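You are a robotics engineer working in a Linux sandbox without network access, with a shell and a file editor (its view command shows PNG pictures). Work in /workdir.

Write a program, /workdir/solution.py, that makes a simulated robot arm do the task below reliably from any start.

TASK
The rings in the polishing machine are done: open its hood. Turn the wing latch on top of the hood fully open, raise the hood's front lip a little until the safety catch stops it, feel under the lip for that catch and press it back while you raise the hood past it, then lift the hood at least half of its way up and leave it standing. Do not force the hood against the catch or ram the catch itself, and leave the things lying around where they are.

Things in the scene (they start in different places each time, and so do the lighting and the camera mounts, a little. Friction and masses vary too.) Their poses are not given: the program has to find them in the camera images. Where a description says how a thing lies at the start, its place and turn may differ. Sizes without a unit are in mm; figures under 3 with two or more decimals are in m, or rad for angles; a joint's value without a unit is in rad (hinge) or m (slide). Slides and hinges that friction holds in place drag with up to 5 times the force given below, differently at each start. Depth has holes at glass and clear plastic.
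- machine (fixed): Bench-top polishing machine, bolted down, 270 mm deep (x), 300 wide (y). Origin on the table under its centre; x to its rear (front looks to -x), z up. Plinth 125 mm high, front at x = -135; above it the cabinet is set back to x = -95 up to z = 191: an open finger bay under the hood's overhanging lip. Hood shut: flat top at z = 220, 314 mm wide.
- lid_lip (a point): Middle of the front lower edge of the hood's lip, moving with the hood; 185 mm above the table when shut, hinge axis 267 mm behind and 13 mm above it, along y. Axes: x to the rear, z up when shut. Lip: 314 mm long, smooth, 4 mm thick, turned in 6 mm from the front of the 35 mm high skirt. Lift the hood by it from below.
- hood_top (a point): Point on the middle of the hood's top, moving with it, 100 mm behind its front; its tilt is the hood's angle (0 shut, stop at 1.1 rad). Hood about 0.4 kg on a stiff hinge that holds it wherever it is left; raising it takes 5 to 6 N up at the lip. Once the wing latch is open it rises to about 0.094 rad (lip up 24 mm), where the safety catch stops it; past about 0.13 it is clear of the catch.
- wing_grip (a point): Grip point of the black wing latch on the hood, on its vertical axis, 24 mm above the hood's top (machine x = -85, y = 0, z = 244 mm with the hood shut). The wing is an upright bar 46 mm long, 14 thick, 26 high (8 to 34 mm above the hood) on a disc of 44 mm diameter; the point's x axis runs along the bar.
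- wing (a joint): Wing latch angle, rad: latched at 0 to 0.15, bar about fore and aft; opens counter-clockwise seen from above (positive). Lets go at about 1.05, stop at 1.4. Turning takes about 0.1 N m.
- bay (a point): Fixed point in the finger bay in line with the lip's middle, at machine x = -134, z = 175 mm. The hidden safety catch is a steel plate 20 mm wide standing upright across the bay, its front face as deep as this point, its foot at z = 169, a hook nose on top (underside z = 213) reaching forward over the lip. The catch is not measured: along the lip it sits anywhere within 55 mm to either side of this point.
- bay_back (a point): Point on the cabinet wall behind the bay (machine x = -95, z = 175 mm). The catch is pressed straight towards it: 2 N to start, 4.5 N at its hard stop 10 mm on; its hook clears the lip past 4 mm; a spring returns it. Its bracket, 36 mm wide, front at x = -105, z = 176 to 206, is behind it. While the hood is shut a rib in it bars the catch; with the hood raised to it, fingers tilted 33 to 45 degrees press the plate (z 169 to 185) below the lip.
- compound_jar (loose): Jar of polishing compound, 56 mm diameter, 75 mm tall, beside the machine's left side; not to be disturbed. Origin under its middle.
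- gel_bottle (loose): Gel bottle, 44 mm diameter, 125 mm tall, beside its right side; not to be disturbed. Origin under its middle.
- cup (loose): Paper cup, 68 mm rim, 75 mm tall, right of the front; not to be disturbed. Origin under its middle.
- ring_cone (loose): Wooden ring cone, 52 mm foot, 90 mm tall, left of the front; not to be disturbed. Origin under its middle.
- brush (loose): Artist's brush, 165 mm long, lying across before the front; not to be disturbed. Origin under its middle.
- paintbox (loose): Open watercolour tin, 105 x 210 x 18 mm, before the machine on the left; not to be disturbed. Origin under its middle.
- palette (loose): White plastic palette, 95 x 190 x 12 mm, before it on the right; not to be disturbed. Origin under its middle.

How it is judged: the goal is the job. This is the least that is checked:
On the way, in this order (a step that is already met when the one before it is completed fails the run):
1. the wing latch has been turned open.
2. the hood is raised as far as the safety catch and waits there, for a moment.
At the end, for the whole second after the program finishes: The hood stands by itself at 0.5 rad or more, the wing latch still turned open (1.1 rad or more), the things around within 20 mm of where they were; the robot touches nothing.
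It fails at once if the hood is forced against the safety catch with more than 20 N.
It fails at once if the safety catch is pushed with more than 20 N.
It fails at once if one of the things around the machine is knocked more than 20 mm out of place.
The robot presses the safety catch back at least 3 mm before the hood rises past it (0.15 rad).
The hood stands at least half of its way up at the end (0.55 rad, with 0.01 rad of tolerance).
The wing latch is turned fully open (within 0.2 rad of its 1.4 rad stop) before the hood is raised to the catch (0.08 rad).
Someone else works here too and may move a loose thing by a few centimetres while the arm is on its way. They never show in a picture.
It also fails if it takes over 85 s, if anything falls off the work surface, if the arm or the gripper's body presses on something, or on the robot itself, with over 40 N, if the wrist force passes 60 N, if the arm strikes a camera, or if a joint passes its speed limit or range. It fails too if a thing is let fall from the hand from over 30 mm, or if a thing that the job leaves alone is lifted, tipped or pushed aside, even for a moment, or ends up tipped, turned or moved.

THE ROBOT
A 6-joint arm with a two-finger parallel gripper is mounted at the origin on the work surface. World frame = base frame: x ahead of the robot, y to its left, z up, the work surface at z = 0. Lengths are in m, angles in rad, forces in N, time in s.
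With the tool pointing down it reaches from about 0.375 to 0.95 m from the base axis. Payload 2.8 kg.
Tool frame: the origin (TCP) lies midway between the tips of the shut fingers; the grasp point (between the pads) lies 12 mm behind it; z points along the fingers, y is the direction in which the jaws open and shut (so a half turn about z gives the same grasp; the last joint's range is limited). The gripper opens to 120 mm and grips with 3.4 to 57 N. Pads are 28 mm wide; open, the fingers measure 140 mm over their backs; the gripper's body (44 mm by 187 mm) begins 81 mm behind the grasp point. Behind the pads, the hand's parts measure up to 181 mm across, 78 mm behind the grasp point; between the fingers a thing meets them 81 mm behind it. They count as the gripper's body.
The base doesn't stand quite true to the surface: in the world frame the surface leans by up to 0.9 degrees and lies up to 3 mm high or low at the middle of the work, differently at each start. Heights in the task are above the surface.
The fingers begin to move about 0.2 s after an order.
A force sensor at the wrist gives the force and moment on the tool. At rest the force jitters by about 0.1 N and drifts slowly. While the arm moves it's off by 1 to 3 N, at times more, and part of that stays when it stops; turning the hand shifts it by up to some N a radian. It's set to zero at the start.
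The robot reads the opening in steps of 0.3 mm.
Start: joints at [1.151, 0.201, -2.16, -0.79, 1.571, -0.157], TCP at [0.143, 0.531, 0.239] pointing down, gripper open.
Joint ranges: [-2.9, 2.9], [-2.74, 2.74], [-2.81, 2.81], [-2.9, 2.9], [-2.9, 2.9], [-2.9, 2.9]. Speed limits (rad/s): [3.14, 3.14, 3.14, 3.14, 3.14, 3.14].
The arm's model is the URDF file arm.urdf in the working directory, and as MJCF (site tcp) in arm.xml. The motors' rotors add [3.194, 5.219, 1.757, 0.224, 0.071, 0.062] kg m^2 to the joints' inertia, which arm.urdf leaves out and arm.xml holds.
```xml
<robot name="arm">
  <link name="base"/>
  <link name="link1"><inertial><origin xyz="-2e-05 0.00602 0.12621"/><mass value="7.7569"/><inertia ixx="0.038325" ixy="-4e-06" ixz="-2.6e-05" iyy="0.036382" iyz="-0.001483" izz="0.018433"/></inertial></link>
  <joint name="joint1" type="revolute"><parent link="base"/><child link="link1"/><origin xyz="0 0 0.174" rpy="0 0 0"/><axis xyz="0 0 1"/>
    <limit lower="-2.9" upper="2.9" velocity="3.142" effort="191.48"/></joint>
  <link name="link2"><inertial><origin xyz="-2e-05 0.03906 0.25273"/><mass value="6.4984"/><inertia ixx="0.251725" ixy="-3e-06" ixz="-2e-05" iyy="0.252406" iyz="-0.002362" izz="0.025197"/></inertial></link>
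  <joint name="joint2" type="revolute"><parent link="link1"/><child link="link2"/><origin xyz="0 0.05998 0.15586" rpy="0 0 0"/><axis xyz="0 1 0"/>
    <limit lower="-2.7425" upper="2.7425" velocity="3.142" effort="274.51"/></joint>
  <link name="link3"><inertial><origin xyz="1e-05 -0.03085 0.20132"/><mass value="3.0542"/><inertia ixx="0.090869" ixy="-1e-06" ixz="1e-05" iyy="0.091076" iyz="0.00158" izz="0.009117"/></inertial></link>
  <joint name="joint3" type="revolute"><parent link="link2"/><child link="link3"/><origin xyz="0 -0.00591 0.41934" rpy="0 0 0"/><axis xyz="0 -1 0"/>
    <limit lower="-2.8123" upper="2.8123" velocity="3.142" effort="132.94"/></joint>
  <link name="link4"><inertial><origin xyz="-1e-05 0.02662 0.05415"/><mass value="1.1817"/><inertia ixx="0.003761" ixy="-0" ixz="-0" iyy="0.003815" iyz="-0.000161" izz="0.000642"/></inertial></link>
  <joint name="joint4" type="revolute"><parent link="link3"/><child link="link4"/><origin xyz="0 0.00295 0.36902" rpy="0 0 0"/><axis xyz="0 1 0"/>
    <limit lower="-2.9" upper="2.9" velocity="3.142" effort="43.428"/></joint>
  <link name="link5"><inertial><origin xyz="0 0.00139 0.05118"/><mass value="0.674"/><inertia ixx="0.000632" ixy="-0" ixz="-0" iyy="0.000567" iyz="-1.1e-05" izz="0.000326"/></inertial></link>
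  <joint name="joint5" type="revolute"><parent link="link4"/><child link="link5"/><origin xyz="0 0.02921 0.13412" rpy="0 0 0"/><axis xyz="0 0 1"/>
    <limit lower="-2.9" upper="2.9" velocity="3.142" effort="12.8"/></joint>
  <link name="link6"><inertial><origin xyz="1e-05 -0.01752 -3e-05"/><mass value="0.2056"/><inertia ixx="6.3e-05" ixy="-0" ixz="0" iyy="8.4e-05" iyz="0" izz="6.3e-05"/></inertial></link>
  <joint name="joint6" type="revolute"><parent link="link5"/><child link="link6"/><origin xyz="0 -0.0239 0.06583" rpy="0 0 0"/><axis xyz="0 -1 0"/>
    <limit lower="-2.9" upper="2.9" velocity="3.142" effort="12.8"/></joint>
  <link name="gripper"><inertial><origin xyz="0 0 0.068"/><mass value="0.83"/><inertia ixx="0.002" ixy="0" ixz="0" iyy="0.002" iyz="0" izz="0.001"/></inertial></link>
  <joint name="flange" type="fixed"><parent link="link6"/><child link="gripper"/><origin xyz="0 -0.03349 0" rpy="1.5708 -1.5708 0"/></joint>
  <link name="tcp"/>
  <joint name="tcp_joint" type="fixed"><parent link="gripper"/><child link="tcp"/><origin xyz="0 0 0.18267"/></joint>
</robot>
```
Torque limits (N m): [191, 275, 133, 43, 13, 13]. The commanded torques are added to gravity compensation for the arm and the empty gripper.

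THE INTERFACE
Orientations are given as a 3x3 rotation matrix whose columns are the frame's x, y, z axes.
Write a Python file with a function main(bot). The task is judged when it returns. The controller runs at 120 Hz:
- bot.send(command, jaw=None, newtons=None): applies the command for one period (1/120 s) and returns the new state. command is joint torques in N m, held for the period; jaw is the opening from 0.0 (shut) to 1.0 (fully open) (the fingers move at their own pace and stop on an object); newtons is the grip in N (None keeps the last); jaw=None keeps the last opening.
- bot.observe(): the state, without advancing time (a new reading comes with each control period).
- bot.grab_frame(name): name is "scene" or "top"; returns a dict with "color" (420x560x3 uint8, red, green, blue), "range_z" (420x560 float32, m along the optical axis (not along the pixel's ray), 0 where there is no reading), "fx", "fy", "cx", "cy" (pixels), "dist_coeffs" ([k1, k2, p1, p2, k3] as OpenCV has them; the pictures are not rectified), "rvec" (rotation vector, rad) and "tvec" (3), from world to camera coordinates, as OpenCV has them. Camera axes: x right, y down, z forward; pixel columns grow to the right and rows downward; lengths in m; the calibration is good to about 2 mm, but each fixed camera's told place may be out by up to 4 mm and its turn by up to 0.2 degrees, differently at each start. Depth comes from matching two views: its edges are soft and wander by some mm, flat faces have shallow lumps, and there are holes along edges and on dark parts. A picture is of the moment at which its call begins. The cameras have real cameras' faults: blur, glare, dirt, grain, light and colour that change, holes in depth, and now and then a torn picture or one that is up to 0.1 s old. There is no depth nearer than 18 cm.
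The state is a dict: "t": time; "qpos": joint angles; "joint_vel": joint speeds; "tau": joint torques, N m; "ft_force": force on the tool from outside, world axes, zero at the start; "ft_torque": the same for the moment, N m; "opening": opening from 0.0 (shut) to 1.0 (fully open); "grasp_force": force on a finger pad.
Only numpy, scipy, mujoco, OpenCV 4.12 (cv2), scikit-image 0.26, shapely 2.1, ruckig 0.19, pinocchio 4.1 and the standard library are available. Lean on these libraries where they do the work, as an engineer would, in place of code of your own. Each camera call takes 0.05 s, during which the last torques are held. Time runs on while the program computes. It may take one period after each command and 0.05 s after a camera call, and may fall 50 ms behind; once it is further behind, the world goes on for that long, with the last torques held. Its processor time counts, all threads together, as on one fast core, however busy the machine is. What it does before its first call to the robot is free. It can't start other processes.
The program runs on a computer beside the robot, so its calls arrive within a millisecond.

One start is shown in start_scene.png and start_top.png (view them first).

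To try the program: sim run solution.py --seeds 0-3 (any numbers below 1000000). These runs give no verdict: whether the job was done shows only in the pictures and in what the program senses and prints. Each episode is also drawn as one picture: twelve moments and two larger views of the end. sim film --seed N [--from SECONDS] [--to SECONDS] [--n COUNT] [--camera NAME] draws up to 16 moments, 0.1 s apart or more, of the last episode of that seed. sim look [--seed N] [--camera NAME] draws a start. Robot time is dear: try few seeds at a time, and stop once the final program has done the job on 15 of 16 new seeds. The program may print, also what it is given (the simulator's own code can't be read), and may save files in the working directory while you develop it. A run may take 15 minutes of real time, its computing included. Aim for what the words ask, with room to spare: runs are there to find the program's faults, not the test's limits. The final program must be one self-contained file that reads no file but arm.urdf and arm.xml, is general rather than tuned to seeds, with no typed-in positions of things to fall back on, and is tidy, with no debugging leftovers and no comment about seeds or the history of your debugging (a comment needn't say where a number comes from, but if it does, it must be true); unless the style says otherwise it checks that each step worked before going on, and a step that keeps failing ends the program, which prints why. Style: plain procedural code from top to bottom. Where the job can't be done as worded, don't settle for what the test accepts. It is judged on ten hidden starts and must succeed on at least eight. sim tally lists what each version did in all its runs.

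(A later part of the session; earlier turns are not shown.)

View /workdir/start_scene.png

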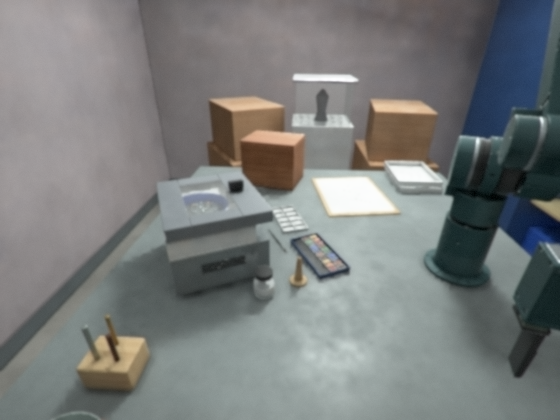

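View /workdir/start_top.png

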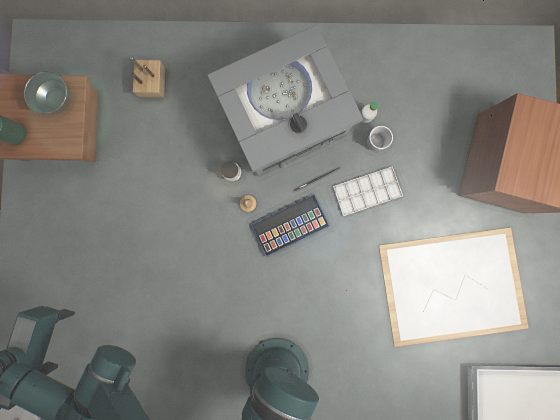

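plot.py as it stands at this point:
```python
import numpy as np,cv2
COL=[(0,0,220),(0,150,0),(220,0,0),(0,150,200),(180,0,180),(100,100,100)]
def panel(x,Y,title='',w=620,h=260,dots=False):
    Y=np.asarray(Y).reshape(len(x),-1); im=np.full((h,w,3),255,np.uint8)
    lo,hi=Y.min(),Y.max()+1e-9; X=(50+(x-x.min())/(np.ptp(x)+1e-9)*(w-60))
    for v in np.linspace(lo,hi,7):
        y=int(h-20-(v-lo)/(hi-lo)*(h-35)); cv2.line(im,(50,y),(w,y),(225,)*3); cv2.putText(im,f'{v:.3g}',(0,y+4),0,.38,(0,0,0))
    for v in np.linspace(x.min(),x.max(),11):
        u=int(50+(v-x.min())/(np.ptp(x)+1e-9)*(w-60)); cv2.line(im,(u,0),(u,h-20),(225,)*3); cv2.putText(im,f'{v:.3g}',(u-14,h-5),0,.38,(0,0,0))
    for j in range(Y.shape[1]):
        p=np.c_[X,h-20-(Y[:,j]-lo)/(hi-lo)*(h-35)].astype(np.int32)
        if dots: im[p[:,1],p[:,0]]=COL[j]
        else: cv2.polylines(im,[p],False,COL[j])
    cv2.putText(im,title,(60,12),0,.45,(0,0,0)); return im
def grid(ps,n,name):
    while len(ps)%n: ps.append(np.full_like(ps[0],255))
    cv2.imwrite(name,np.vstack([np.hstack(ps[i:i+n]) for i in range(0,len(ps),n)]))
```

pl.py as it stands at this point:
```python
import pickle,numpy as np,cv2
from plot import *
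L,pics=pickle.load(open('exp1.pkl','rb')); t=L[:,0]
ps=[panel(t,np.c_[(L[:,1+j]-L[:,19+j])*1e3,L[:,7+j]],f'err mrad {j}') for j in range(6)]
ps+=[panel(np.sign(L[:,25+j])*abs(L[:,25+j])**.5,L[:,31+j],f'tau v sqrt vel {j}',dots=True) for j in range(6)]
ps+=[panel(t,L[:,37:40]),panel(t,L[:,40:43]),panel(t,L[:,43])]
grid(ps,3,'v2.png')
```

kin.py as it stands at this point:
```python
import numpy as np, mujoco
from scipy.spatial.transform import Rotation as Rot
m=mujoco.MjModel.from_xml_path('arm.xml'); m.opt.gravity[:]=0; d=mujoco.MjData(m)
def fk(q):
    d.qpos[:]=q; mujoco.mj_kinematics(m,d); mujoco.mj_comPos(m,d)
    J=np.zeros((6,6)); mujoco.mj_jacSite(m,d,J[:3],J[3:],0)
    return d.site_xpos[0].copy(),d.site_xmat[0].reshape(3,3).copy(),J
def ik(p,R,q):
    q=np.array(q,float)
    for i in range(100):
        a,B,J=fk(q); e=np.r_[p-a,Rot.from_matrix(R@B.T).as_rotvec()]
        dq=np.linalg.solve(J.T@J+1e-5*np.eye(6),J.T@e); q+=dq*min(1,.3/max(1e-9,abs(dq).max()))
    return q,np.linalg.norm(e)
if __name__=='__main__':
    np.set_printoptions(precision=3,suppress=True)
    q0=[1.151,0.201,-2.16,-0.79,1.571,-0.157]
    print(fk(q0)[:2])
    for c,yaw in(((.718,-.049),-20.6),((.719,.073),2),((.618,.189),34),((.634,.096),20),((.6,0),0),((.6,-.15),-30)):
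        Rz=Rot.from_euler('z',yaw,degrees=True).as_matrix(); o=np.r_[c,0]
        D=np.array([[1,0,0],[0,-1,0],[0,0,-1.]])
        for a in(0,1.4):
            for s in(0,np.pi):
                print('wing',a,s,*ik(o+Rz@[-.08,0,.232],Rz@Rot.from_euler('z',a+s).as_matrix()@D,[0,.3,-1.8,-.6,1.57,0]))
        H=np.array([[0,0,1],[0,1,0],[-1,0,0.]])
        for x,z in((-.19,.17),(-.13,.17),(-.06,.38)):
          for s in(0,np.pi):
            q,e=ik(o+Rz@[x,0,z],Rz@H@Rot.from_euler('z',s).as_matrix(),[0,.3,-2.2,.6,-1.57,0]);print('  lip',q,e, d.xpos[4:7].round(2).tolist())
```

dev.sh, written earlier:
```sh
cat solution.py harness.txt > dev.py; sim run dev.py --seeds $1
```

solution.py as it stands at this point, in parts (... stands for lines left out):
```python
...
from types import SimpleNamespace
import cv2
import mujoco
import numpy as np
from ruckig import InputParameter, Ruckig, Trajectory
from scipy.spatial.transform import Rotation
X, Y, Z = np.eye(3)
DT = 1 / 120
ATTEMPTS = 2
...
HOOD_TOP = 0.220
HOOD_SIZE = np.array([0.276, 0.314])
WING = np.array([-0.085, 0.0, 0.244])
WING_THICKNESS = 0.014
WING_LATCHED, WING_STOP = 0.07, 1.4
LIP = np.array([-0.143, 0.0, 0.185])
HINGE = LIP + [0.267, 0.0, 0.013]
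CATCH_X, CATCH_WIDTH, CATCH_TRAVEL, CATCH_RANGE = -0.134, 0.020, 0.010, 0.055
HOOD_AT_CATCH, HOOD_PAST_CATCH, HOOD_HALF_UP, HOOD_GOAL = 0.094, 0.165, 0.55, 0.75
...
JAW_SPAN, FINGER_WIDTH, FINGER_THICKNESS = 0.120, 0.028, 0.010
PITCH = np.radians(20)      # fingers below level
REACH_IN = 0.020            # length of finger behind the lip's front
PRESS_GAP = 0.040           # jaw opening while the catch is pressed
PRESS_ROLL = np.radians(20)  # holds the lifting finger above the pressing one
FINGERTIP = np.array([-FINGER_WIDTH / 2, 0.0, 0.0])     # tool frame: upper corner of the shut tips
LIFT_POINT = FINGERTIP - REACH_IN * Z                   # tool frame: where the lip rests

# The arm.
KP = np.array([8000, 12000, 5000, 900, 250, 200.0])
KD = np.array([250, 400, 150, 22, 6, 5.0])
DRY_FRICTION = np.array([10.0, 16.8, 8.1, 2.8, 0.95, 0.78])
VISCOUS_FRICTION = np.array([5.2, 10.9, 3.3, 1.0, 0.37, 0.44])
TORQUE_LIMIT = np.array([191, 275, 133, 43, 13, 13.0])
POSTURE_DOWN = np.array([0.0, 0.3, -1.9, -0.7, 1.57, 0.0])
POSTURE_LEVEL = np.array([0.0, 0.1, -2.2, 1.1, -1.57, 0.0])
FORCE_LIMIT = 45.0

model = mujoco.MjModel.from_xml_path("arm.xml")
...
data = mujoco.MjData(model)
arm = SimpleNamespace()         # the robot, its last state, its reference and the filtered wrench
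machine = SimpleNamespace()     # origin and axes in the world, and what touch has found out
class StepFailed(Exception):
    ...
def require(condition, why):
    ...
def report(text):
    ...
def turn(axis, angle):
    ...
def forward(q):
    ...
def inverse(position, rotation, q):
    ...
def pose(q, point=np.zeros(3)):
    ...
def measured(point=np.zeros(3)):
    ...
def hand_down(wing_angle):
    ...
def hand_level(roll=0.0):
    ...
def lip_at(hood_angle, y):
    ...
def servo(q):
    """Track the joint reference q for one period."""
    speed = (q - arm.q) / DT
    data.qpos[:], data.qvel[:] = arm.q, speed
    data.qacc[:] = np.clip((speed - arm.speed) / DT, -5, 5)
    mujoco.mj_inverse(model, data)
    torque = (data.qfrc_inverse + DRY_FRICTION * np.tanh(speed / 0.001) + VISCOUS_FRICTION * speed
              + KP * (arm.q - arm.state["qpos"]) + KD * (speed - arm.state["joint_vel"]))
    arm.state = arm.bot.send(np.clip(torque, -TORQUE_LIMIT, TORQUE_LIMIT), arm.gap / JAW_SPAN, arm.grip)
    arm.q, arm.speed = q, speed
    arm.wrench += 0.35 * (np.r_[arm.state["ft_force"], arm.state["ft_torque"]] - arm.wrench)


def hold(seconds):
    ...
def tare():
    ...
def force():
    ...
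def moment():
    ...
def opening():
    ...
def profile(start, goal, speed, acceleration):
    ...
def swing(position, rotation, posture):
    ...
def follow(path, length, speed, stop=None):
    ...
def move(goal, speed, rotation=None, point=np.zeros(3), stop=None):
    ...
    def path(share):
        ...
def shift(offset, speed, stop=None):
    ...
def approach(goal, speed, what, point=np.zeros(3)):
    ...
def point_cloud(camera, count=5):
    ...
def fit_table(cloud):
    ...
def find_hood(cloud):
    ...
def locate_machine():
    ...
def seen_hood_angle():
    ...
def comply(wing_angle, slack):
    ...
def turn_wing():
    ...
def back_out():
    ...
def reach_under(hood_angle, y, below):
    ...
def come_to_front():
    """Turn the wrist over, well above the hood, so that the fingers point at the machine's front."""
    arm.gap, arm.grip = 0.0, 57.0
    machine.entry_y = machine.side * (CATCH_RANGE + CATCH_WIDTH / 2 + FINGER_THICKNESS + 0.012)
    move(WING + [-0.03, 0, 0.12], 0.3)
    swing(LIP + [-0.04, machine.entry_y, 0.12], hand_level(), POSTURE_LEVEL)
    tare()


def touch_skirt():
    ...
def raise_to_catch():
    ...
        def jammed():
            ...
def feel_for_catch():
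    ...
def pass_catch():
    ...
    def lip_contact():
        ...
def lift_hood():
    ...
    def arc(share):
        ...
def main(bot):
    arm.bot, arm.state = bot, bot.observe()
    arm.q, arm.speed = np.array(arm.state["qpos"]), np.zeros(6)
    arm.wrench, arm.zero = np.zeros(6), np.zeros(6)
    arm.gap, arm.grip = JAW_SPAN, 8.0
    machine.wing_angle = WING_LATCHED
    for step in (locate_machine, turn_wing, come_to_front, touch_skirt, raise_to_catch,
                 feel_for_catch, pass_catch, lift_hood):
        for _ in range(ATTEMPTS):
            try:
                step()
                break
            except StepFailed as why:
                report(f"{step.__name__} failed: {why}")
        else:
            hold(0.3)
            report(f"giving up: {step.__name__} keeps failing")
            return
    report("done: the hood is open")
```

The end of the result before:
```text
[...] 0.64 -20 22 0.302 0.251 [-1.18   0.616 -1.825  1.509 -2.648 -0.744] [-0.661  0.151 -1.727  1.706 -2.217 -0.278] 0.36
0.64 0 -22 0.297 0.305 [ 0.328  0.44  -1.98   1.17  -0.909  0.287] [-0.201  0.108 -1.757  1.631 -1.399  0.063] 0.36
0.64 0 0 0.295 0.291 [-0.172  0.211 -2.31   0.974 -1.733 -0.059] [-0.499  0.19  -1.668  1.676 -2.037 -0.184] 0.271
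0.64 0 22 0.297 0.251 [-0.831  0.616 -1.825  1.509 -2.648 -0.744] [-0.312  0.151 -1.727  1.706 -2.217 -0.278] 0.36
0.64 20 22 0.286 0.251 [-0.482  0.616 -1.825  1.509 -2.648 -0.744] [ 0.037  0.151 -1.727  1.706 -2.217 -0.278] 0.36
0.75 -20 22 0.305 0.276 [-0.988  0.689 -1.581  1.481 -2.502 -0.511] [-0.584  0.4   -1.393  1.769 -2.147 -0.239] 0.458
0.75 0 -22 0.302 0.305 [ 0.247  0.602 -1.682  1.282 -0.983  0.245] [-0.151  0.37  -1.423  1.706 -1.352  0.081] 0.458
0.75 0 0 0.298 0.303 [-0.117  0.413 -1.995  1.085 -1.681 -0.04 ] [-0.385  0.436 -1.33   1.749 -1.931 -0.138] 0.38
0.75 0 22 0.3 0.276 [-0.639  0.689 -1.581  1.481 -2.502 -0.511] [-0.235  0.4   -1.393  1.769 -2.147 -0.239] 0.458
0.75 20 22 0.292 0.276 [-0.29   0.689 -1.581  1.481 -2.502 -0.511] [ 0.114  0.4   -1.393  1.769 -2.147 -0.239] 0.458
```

```bash
cd /workdir; sed -i 's/move(WING + \[-0.03, 0, 0.12\], 0.3)/move(WING + [-0.03, 0, 0.16], 0.3)/; s/LIP + \[-0.04, machine.entry_y, 0.12\]/LIP + [-0.04, machine.entry_y, 0.18]/' solution.py
cat > pl.py <<'E'
import numpy as np,sys
from plot import *
L=np.load(sys.argv[1]); t=L[:,0]; ps=[]
for a,b in zip(sys.argv[2::2],sys.argv[3::2]):
    k=(t>float(a))&(t<float(b)); T=t[k]
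    ps+=[panel(T,(L[k,4:7]-L[k,4:7][0])*1e3,'pos from '+str((L[k,4:7][0]*1e3).round(1)),480),panel(T,(L[k,1:4]-L[k,4:7])*1e3,'err',480),panel(T,L[k,7:10],'F',480),panel(T,L[k,10:13],'M',480)]
grid(ps,4,'v.png')
E
sh dev.sh 0
```

```text
seed 0: stopped at 6.88 s: the force at the wrist passed 60 N (6.88 s)
  peaks (forces smoothed over 0.04 s; joint_speed as a share of its limit): {'wrist_N': 60.78, 'joint_speed': 0.54}
  printed:
    [  0.3 s] machine at [ 0.719 -0.052  0.005], turned -20.6 deg
    [  5.9 s] turn_wing failed: something is in the way over the wing latch
    [  6.7 s] turn_wing failed: the hand met something that does not give
    logs/719_-52.npy
seed 0 drawn, picture: /workdir/pics/film_10_0.png
1 run
```

```bash
cd /workdir; python3 pl.py logs/719_-52.npy 0 4.5 4.5 6 5.7 7; sim film --seed 0 --from 4 --to 6.9 --n 6
```

View /workdir/v.png

View /workdir/pics/film_10_0.png

```text
picture: /workdir/pics/part_0_0.png
```

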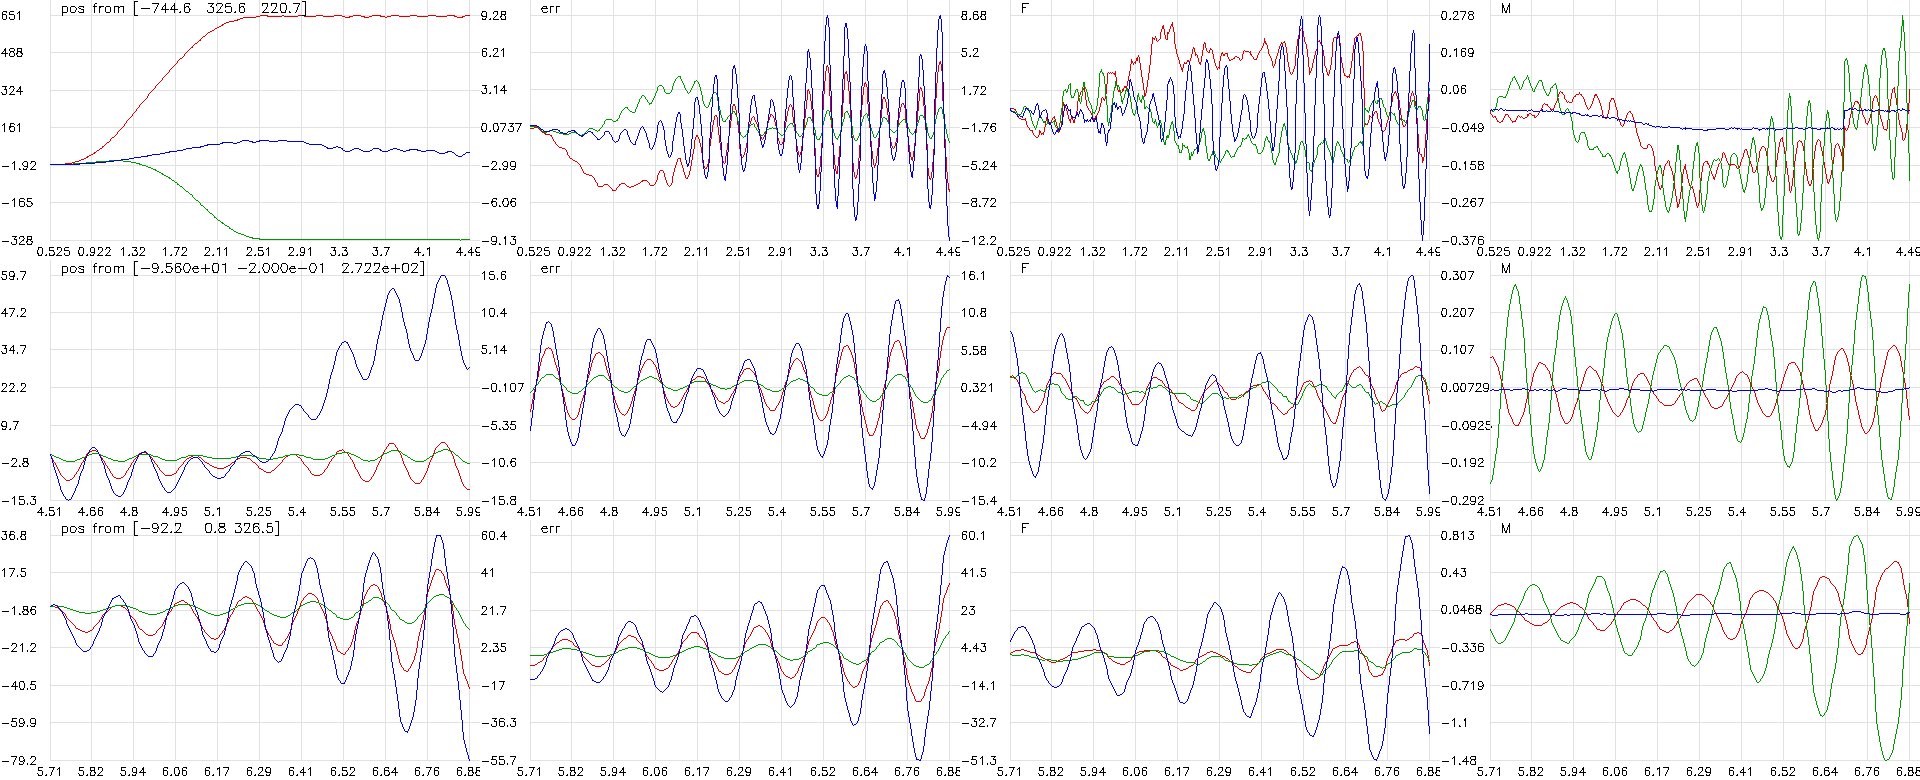

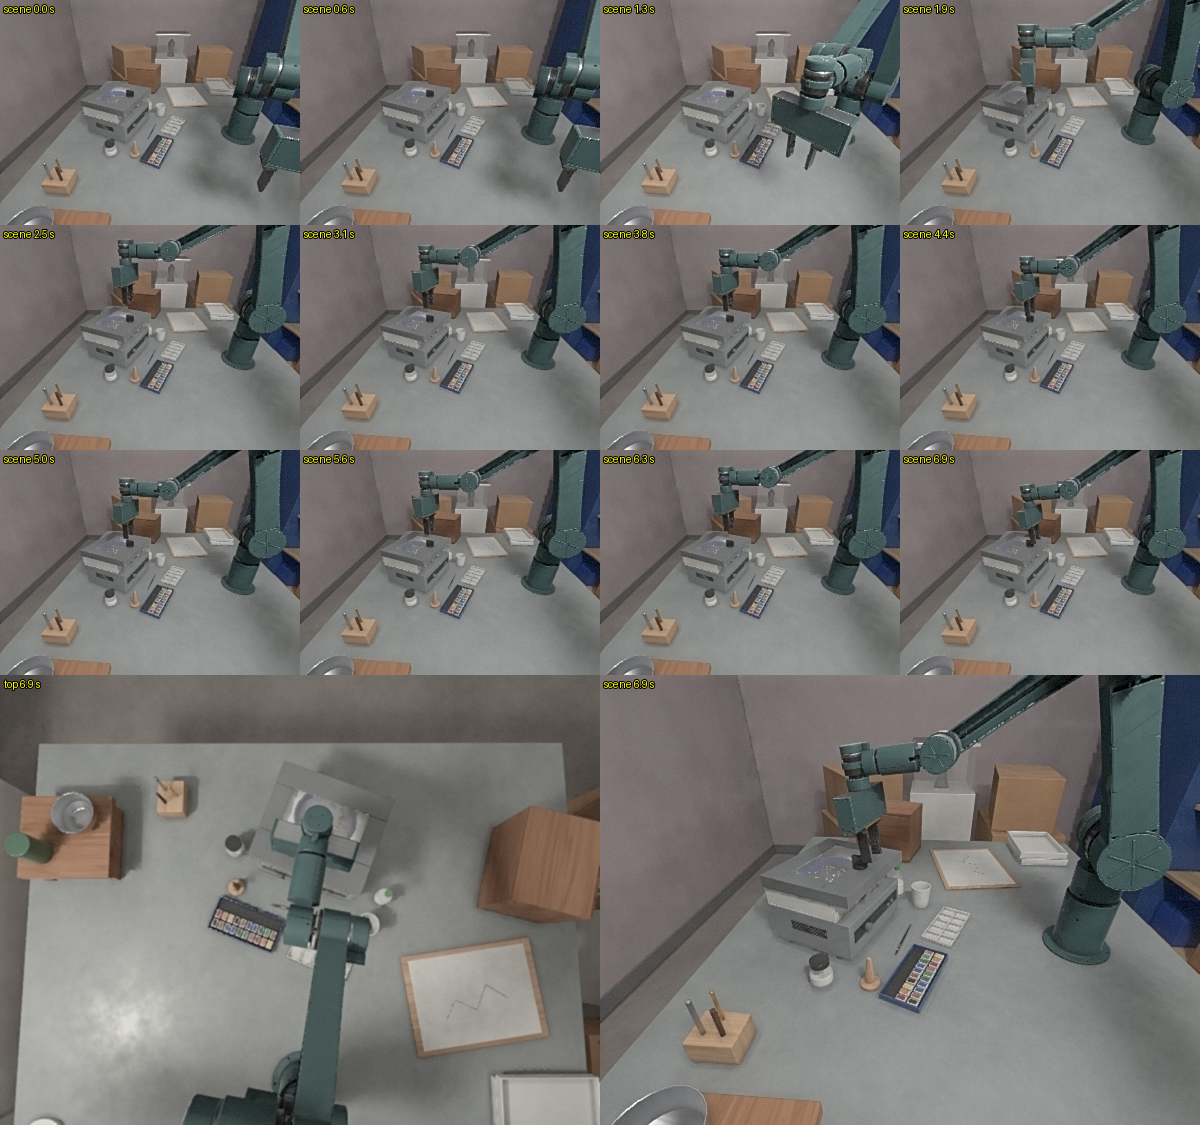

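```bash
cd /workdir; cat > idn2.py <<'E'
import pickle,numpy as np,mujoco
from kin import *
from plot import *
from scipy.signal import butter,filtfilt
np.set_printoptions(precision=3,suppress=True,linewidth=160)
L=np.load('logs/719_-52.npy'); L=L[L[:,0]>1]; t=L[:,0]; q=L[:,21:27]; tau=L[:,27:33]; v=L[:,33:39]
print(np.diff(t).max())
Jm=m.dof_armature.copy(); m.dof_armature[:]=0; m.opt.gravity[2]=-9.81
th=np.cumsum(np.r_[np.zeros((1,6)),(v[1:]+v[:-1])/2],0)/120
qd=np.gradient(q,axis=0)*120; qdd=np.zeros_like(q); qdd[1:-1]=np.diff(q,2,axis=0)*120**2
T=[]
for i in range(len(t)):
    d.qpos[:]=q[i]; d.qvel[:]=qd[i]; d.qacc[:]=qdd[i]; mujoco.mj_inverse(m,d); T.append(d.qfrc_inverse.copy())
T=np.array(T); b,a=butter(2,[2/60,20/60],'band'); f=lambda x:filtfilt(b,a,x,axis=0)
D=f(th-q); Tf=f(T); ps=[]; k=(t>2)&(t<6.4)
for j in range(6):
    A=np.c_[D[k,j],np.gradient(D[:,j])[k]*120]; c=np.linalg.lstsq(A,Tf[k,j],rcond=None)[0]
    print(j,c,np.std(A@c-Tf[k,j])/np.std(Tf[k,j]))
    ps+=[panel(t[k],np.c_[qd[k,j],v[k,j]],f'{j} qd,v'),panel(t[k],np.c_[Tf[k,j],A@c]),panel(t,(th-q)[:,j]+q[0,j])]
grid(ps,3,'v.png')
E
python3 idn2.py
```

View /workdir/v.png

```text
0.008399999999999963
0 [3384.088   28.879] 0.0307736792652752
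1 [4721.204   45.306] 0.010678486562959834
2 [2343.15    18.591] 0.010312286523166453
3 [836.101   3.891] 0.01654352676336636
4 [212.32    1.004] 0.05518736355998806
5 [53.281  0.072] 0.7615240583676467
```

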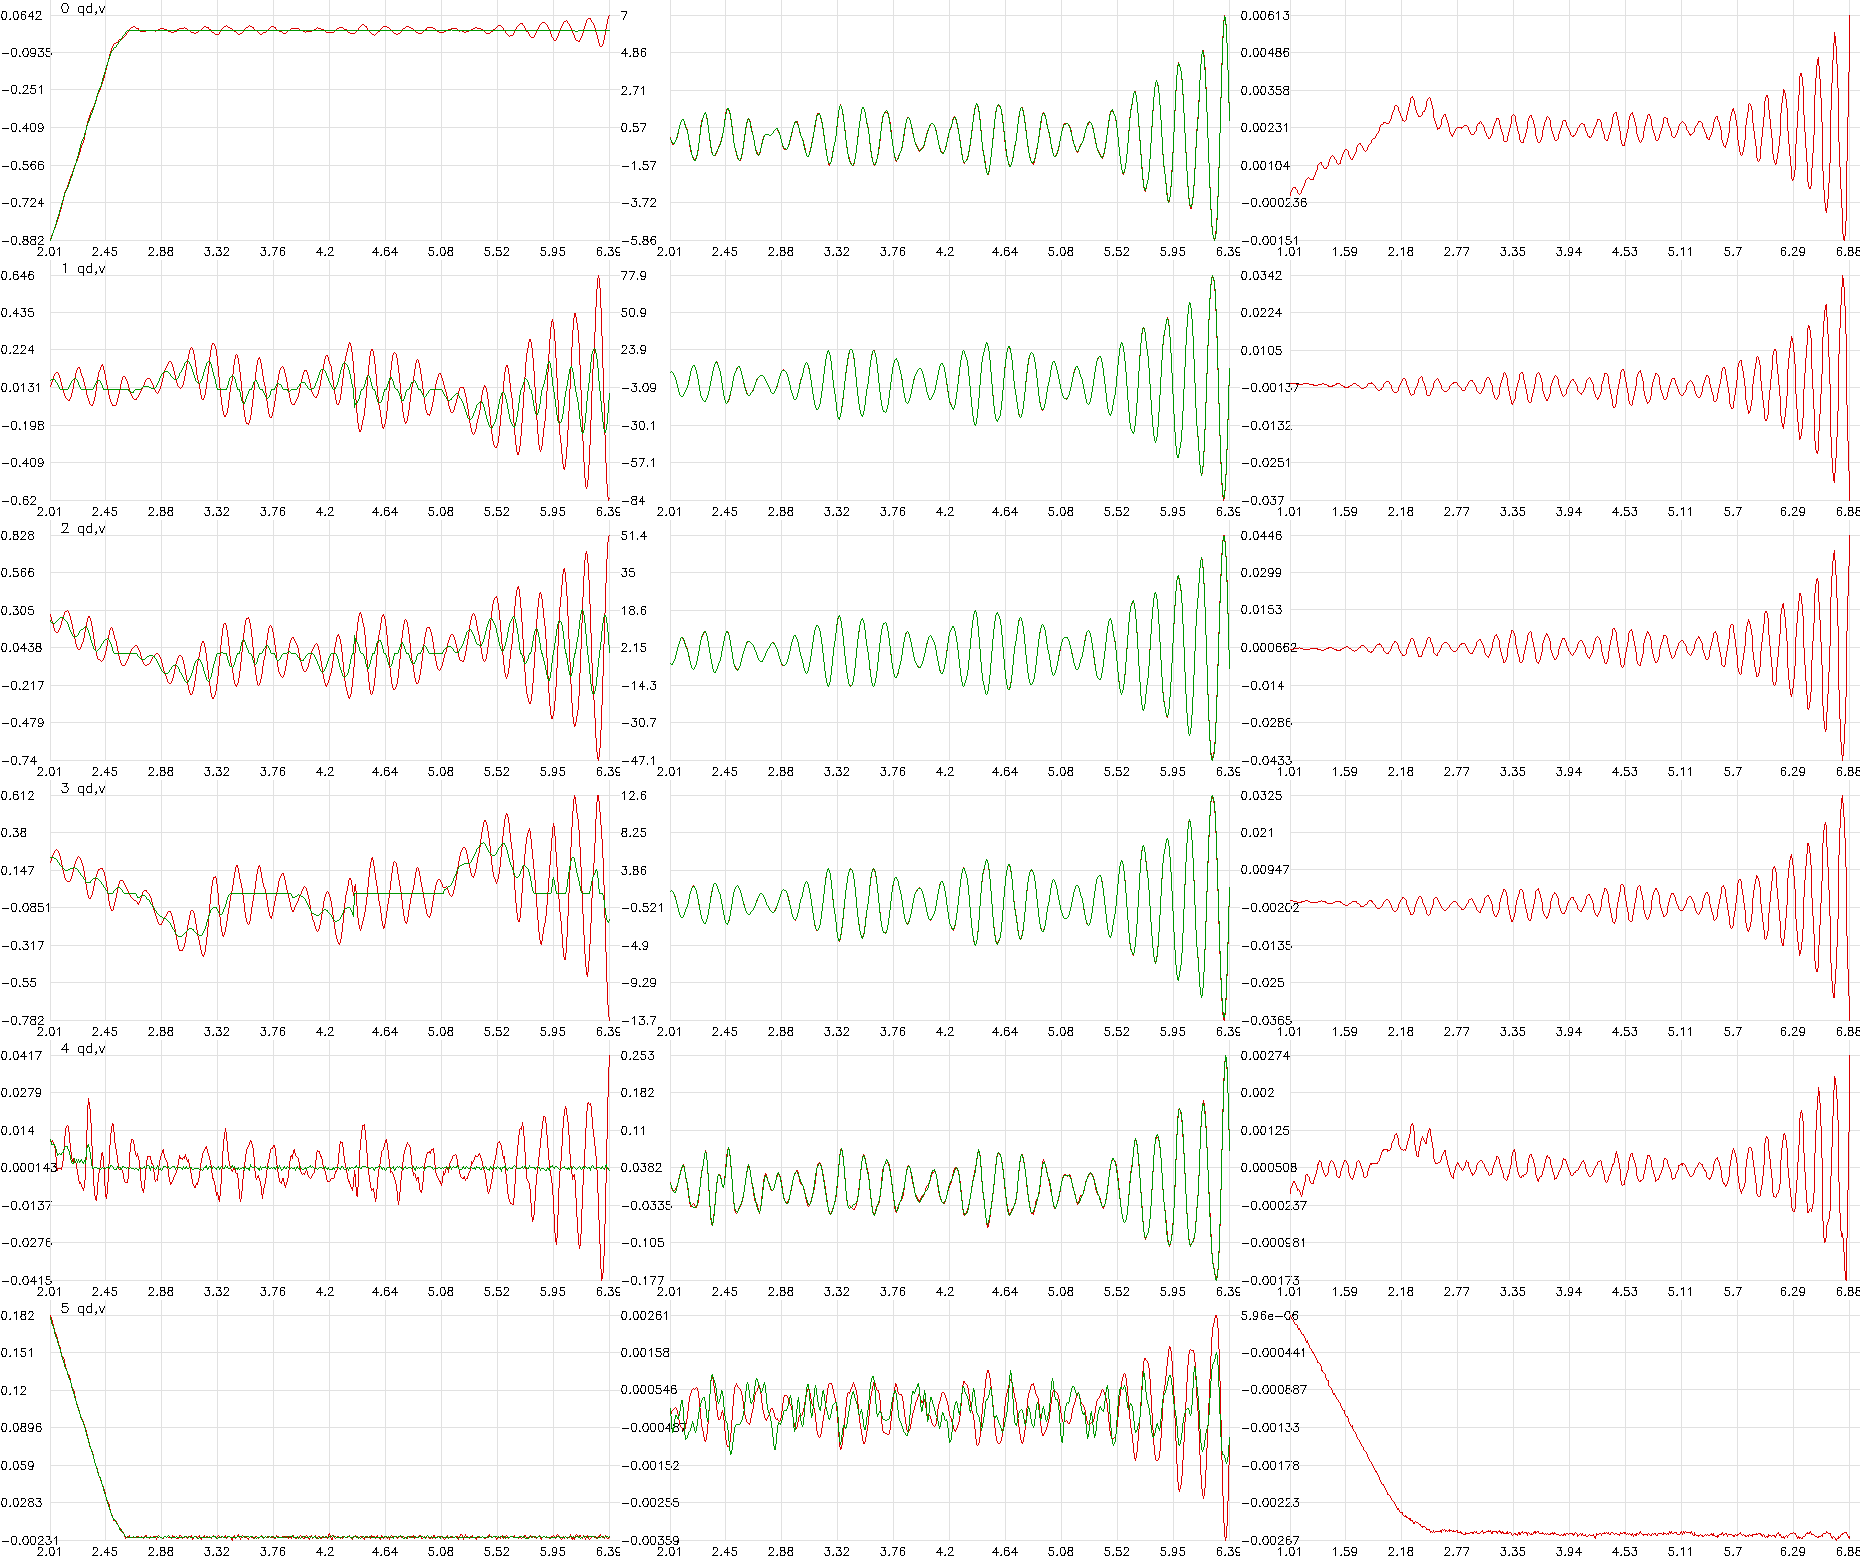

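```bash
cd /workdir; cat > lin.py <<'E'
import numpy as np,mujoco,itertools
from kin import *
from scipy.linalg import expm
np.set_printoptions(precision=3,suppress=True,linewidth=160)
Jm=m.dof_armature.copy(); m.dof_armature[:]=0
K0=np.array([3400,4700,2340,840,210,210.]); D=np.diag([29,45,19,4,1,.3]); B=np.diag([5.2,10.9,3.3,1,.37,.44]); I=np.eye(6); O=0*I; dt=1/120
def test(q,kp,kd,T,ks=1,kc=0):
    K=np.diag(K0*ks); J=fk(q)[2][:3]; mujoco.mj_forward(m,d); M=np.zeros((6,6))
    for i in range(6): x=np.zeros(6); mujoco.mj_mulM(m,d,x,I[i].copy()); M[i]=x
    Mi=np.linalg.inv(M); Ji=np.diag(1/Jm); C=kc*J.T@J
    A=np.block([[O,O,I,O,O],[O,O,O,I,O],[-Mi@(K+C),Mi@K,-Mi@D,Mi@D,O],[Ji@K,-Ji@K,Ji@D,-Ji@(D+B),Ji],[O,O,O,O,O]])
    E=expm(A*dt); Ad,Bd=E[:24,:24],E[:24,24:]
    U=np.hstack([O,O,O,-np.diag(kd),-np.diag(kp)]); X=np.hstack([Ad,np.zeros((24,6))])+Bd@U
    a=dt/T; H=(1-a)*(np.hstack([O,O,O,O,I])+dt*X[18:24])+a*X[:6]
    s=np.log(np.linalg.eigvals(np.vstack([X,H])).astype(complex)+1e-12)/dt
    k=abs(s)<100; z=-s.real/abs(s); i=np.argmin(np.where(k,z,9))
    return z[i],abs(s[i]),s.real.max()
qs=[[0,.4,-1.9,-.72,1.57,0],[-.2,.3,-2.2,1.,-1.8,0],[-.2,.3,-1.5,1.7,-1.8,0]]
for kp,kd in(([8000,12000,5000,900,250,200],[250,400,150,22,6,5]),([6000,9000,4500,1000,300,200],[200,300,120,20,6,5]),([5000,7000,3500,900,250,200],[160,250,100,18,5,4]),([2700,3700,1900,600,170,150],[130,200,80,14,4,4])):
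  for T in(dt,.1,.2,.4):
    print(kp[1],round(T,2),*[np.array(test(q,kp,kd,T)) for q in qs],np.array(test(qs[0],kp,kd,T,.7)),np.array(test(qs[1],kp,kd,T,1,2e4)))
  J=fk(qs[1])[2][:3]; print((J@np.diag(1e3/np.array(kp))@J.T).ravel())
E
python3 lin.py
```

```text
12000 0.01 [-0.066 36.61   2.42 ] [-0.03  42.651  1.299] [-0.045 39.981  1.798] [-0.095 32.698  3.111] [ 0.11  61.437 -6.743]
12000 0.1 [ 0.135 29.4   -3.957] [ 0.197 35.171 -6.912] [ 0.185 33.005 -6.111] [ 0.096 25.61  -2.464] [ 0.327 61.403 -4.026]
12000 0.2 [ 0.191 29.822 -5.116] [ 0.242 35.977 -5.153] [ 0.236 33.823 -5.138] [ 0.163 25.79  -4.214] [ 0.329 62.876 -2.084]
12000 0.4 [ 0.216 30.302 -2.542] [ 0.261 36.603 -2.546] [ 0.257 34.495 -2.545] [ 0.197 26.196 -2.536] [ 0.329 63.582 -1.059]
[ 0.141 -0.035  0.091 -0.035  0.268 -0.     0.091 -0.     0.074]
9000 0.01 [-0.054 35.68   1.935] [-0.031 41.909  1.306] [-0.023 38.467  0.873] [-0.091 32.012  2.906] [ 0.149 59.403 -8.834]
9000 0.1 [ 0.139 28.353 -3.944] [ 0.192 33.952 -6.514] [ 0.202 31.264 -6.323] [ 0.096 24.981 -2.388] [ 0.412 61.759 -4.144]
9000 0.2 [ 0.197 28.635 -5.116] [ 0.241 34.563 -5.152] [ 0.258 31.889 -5.138] [ 0.164 25.072 -4.109] [ 0.4   64.145 -2.126]
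9000 0.4 [ 0.225 29.042 -2.542] [ 0.263 35.102 -2.546] [ 0.283 32.48  -2.545] [ 0.199 25.426 -2.536] [ 0.392 65.045 -1.076]
[ 0.141 -0.035  0.093 -0.035  0.24  -0.004  0.093 -0.004  0.081]
7000 0.01 [-0.009 34.028  0.32 ] [ 0.015 40.    -0.597] [ 0.026 36.679 -0.969] [-0.059 30.557  1.811] [  0.211  57.912 -12.215]
7000 0.1 [ 0.168 26.894 -4.524] [ 0.224 32.065 -7.184] [ 0.239 29.335 -7.021] [ 0.114 23.974 -2.735] [ 0.417 68.943 -4.551]
7000 0.2 [ 0.227 27.073 -5.116] [ 0.275 32.54  -5.152] [ 0.298 29.767 -5.138] [ 0.182 24.023 -4.378] [ 0.4   69.5   -2.326]
7000 0.4 [ 0.256 27.421 -2.542] [ 0.299 33.007 -2.546] [ 0.326 30.254 -2.545] [ 0.217 24.348 -2.536] [ 0.392 69.71  -1.175]
[ 0.169 -0.042  0.113 -0.042  0.288 -0.005  0.113 -0.005  0.1  ]
3700 0.01 [ 0.191 30.584 -5.849] [ 0.222 36.416 -8.097] [ 0.257 34.006 -8.756] [ 0.092 27.153 -2.488] [  0.327  64.396 -21.074]
3700 0.1 [ 0.316 23.312 -7.366] [  0.379  27.438 -10.257] [  0.425  24.514 -10.099] [ 0.226 21.409 -4.829] [ 0.379 71.383 -5.694]
3700 0.2 [ 0.377 23.261 -5.116] [ 0.432 27.566 -5.155] [ 0.486 24.4   -5.14 ] [ 0.294 21.399 -5.062] [ 0.373 71.596 -2.888]
3700 0.4 [ 0.406 23.489 -2.543] [ 0.45  63.035 -2.547] [ 0.48  63.538 -2.545] [ 0.329 21.703 -2.537] [ 0.37  71.677 -1.452]
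[ 0.285 -0.07   0.194 -0.07   0.445 -0.013  0.194 -0.013  0.177]
```

```bash
cd /workdir; python3 - <<'E'
s=open('solution.py').read()
s=s.replace("""KP = np.array([8000, 12000, 5000, 900, 250, 200.0])
KD = np.array([250, 400, 150, 22, 6, 5.0])
""","""KP = np.array([6000, 9000, 4500, 1000, 300, 200.0])
KD = np.array([200, 300, 120, 20, 6, 5.0])
BLEND_TIME = 0.25
""")
s=s.replace('''    """Track the joint reference q for one period."""
''','''    """Track the joint reference q for one period.

    The joints are springy, with the angle read at the link and the speed at the motor. Stiff
    feedback is stable only on the motor's side, so it acts on the integrated motor speed, which is
    slowly blended into the link's angle.
    """
''')
s=s.replace('KP * (arm.q - arm.state["qpos"])','KP * (arm.q - arm.blend)')
s=s.replace('''    arm.q, arm.speed = q, speed
''','''    arm.q, arm.speed = q, speed
    arm.blend = arm.blend + arm.state["joint_vel"] * DT
    arm.blend += (arm.state["qpos"] - arm.blend) * DT / BLEND_TIME
''')
s=s.replace('''    arm.wrench, arm.zero = np''','''    arm.blend = arm.q.copy()
    arm.wrench, arm.zero = np''')
open('solution.py','w').write(s)
E
sh dev.sh 0
```

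```text
seed 0: ran (63.38 s, 0.07 s of it while the program computed)
  peaks (forces smoothed over 0.04 s; joint_speed as a share of its limit): {'wrist_N': 11.13, 'joint_speed': 0.48}
  printed:
    [  0.3 s] machine at [ 0.719 -0.052  0.005], turned -20.7 deg
    [ 10.5 s] wing latch on its stop at 1.42 rad (drag 0.26 N m)
    [ 21.2 s] hood's front felt +1.7 mm from where it was expected
    [ 29.9 s] hood at the catch: lip felt -3.7 mm from where it was expected, raised 24.8 mm against 6.2 N
    [ 40.0 s] catch felt at y = +45.3 mm
    [ 45.8 s] catch pressed 9.5 mm, held with 4.2 N
    [ 50.8 s] hood past the catch
    [ 61.9 s] hood stands at 0.78 rad
    [ 61.9 s] done: the hood is open
    logs/720_-53.npy
seed 0 drawn, picture: /workdir/pics/film_11_0.png
1 run
```

```bash
cd /workdir; python3 pl.py logs/720_-53.npy 4 12 19 30 30 40 41 51 51 62
```

View /workdir/v.png

View /workdir/pics/film_11_0.png

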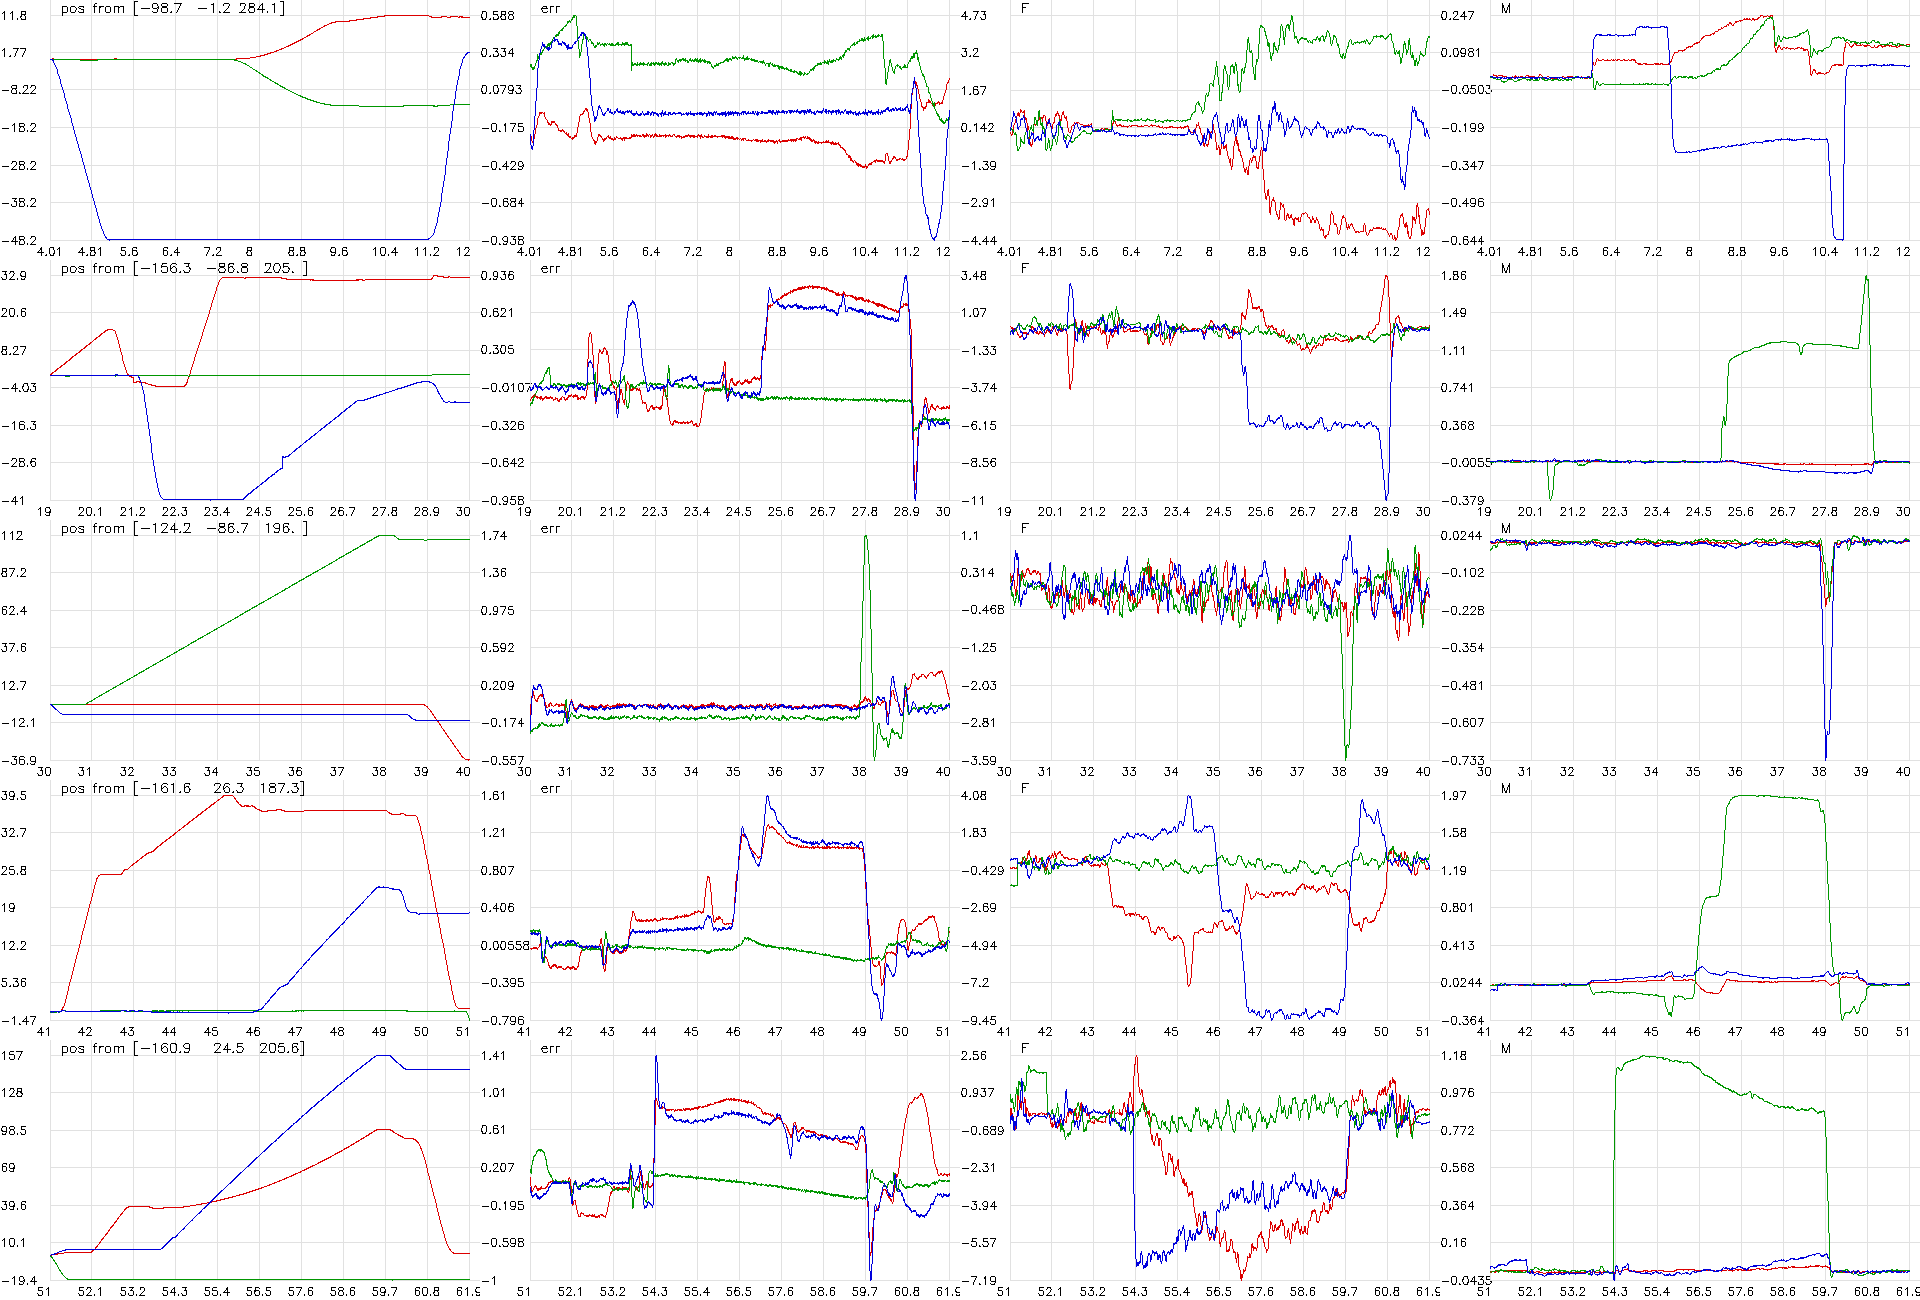

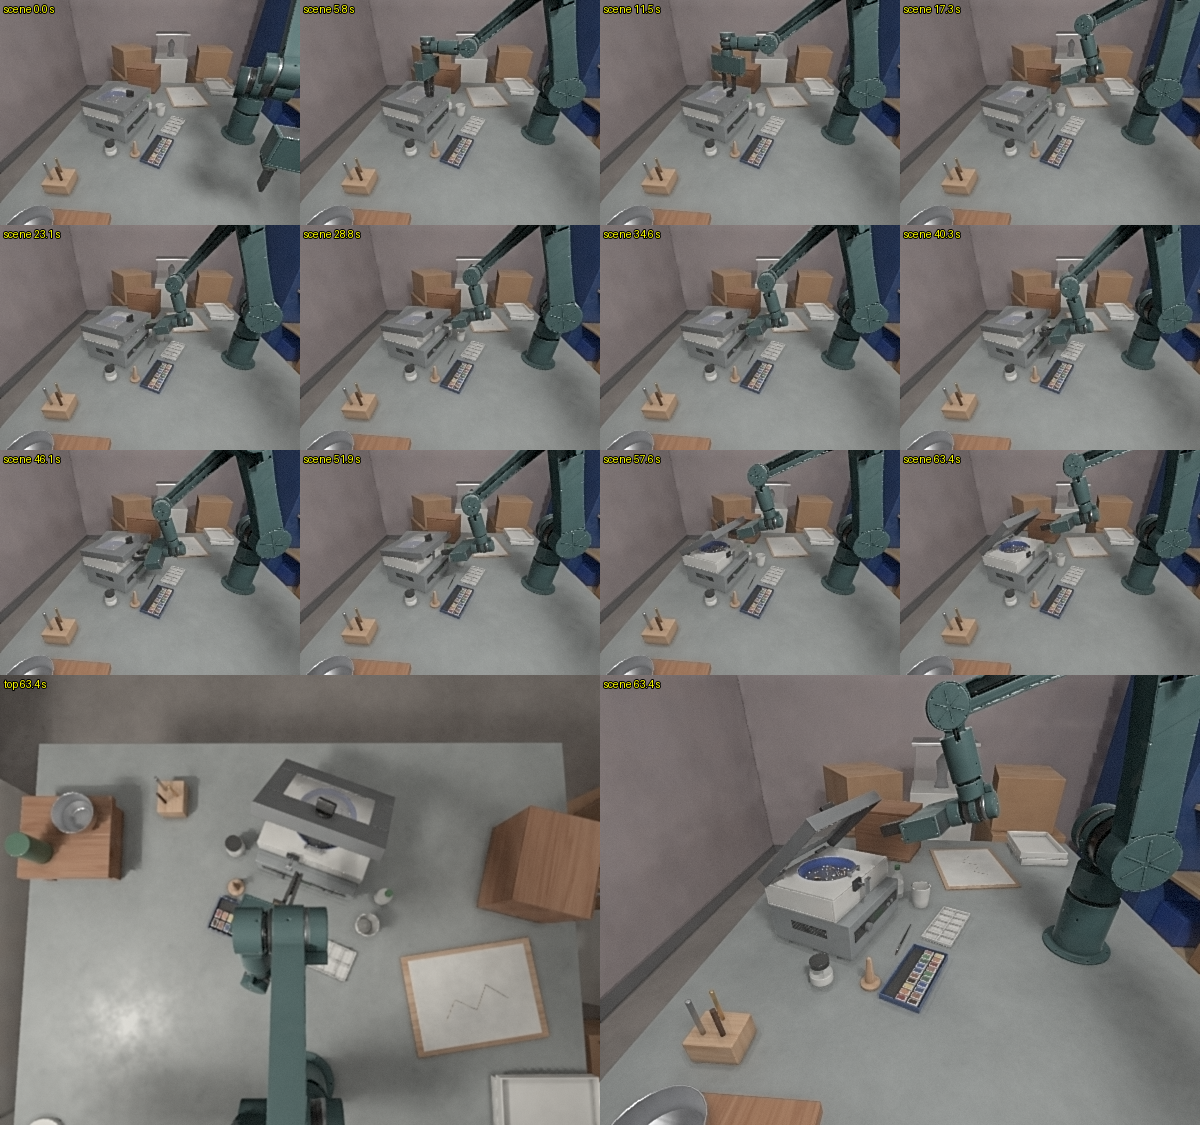

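```bash
cd /workdir; sh dev.sh 1-4
```

```text
seed 1: ran (61.56 s)
  peaks (forces smoothed over 0.04 s; joint_speed as a share of its limit): {'wrist_N': 10.95, 'joint_speed': 0.48}
  printed:
    [  0.3 s] machine at [ 0.619  0.189 -0.001], turned 33.8 deg
    [ 10.1 s] wing latch on its stop at 1.42 rad (drag 0.25 N m)
    [ 21.3 s] hood's front felt +1.1 mm from where it was expected
    [ 30.3 s] hood at the catch: lip felt -0.3 mm from where it was expected, raised 24.7 mm against 5.7 N
    [ 38.1 s] catch felt at y = -9.0 mm
    [ 44.0 s] catch pressed 10.1 mm, held with 3.7 N
    [ 49.0 s] hood past the catch
    [ 60.1 s] hood stands at 0.76 rad
    [ 60.1 s] done: the hood is open
    logs/622_185.npy
seed 2: ran (62.46 s)
  peaks (forces smoothed over 0.04 s; joint_speed as a share of its limit): {'wrist_N': 10.86, 'joint_speed': 0.48}
  printed:
    [  0.3 s] machine at [ 0.722  0.076 -0.   ], turned 2.3 deg
    [ 10.2 s] wing latch on its stop at 1.42 rad (drag 0.15 N m)
    [ 21.2 s] hood's front felt +0.9 mm from where it was expected
    [ 30.4 s] hood at the catch: lip felt +1.1 mm from where it was expected, raised 24.8 mm against 6.2 N
    [ 39.1 s] catch felt at y = +22.7 mm
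    [ 44.9 s] catch pressed 9.7 mm, held with 4.0 N
    [ 49.9 s] hood past the catch
    [ 61.0 s] hood stands at 0.78 rad
    [ 61.0 s] done: the hood is open
    logs/721_77.npy
seed 3: ran (61.38 s)
  peaks (forces smoothed over 0.04 s; joint_speed as a share of its limit): {'wrist_N': 10.56, 'joint_speed': 0.48}
  printed:
    [  0.3 s] machine at [0.644 0.045 0.003], turned 17.2 deg
    [ 10.4 s] wing latch on its stop at 1.42 rad (drag 0.31 N m)
    [ 21.5 s] hood's front felt +1.1 mm from where it was expected
    [ 30.2 s] hood at the catch: lip felt -3.0 mm from where it was expected, raised 24.7 mm against 6.2 N
    [ 38.0 s] catch felt at y = -8.2 mm
    [ 43.8 s] catch pressed 10.1 mm, held with 3.9 N
    [ 48.8 s] hood past the catch
    [ 59.9 s] hood stands at 0.77 rad
    [ 59.9 s] done: the hood is open
    logs/644_48.npy
seed 4: ran (60.53 s)
  peaks (forces smoothed over 0.04 s; joint_speed as a share of its limit): {'wrist_N': 10.3, 'joint_speed': 0.48}
  printed:
    [  0.3 s] machine at [ 0.716  0.081 -0.002], turned 5.1 deg
    [ 10.2 s] wing latch on its stop at 1.41 rad (drag 0.09 N m)
    [ 21.2 s] hood's front felt +1.7 mm from where it was expected
    [ 30.6 s] hood at the catch: lip felt +2.7 mm from where it was expected, raised 24.7 mm against 5.7 N
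    [ 37.1 s] catch felt at y = -11.9 mm
    [ 42.9 s] catch pressed 10.0 mm, held with 3.5 N
    [ 47.9 s] hood past the catch
    [ 59.1 s] hood stands at 0.73 rad
    [ 59.1 s] done: the hood is open
    logs/720_80.npy
seed 1 drawn, picture: /workdir/pics/film_15_1.png
seed 2 drawn, picture: /workdir/pics/film_15_2.png
seed 3 drawn, picture: /workdir/pics/film_15_3.png
seed 4 drawn, picture: /workdir/pics/film_15_4.png
4 run
```

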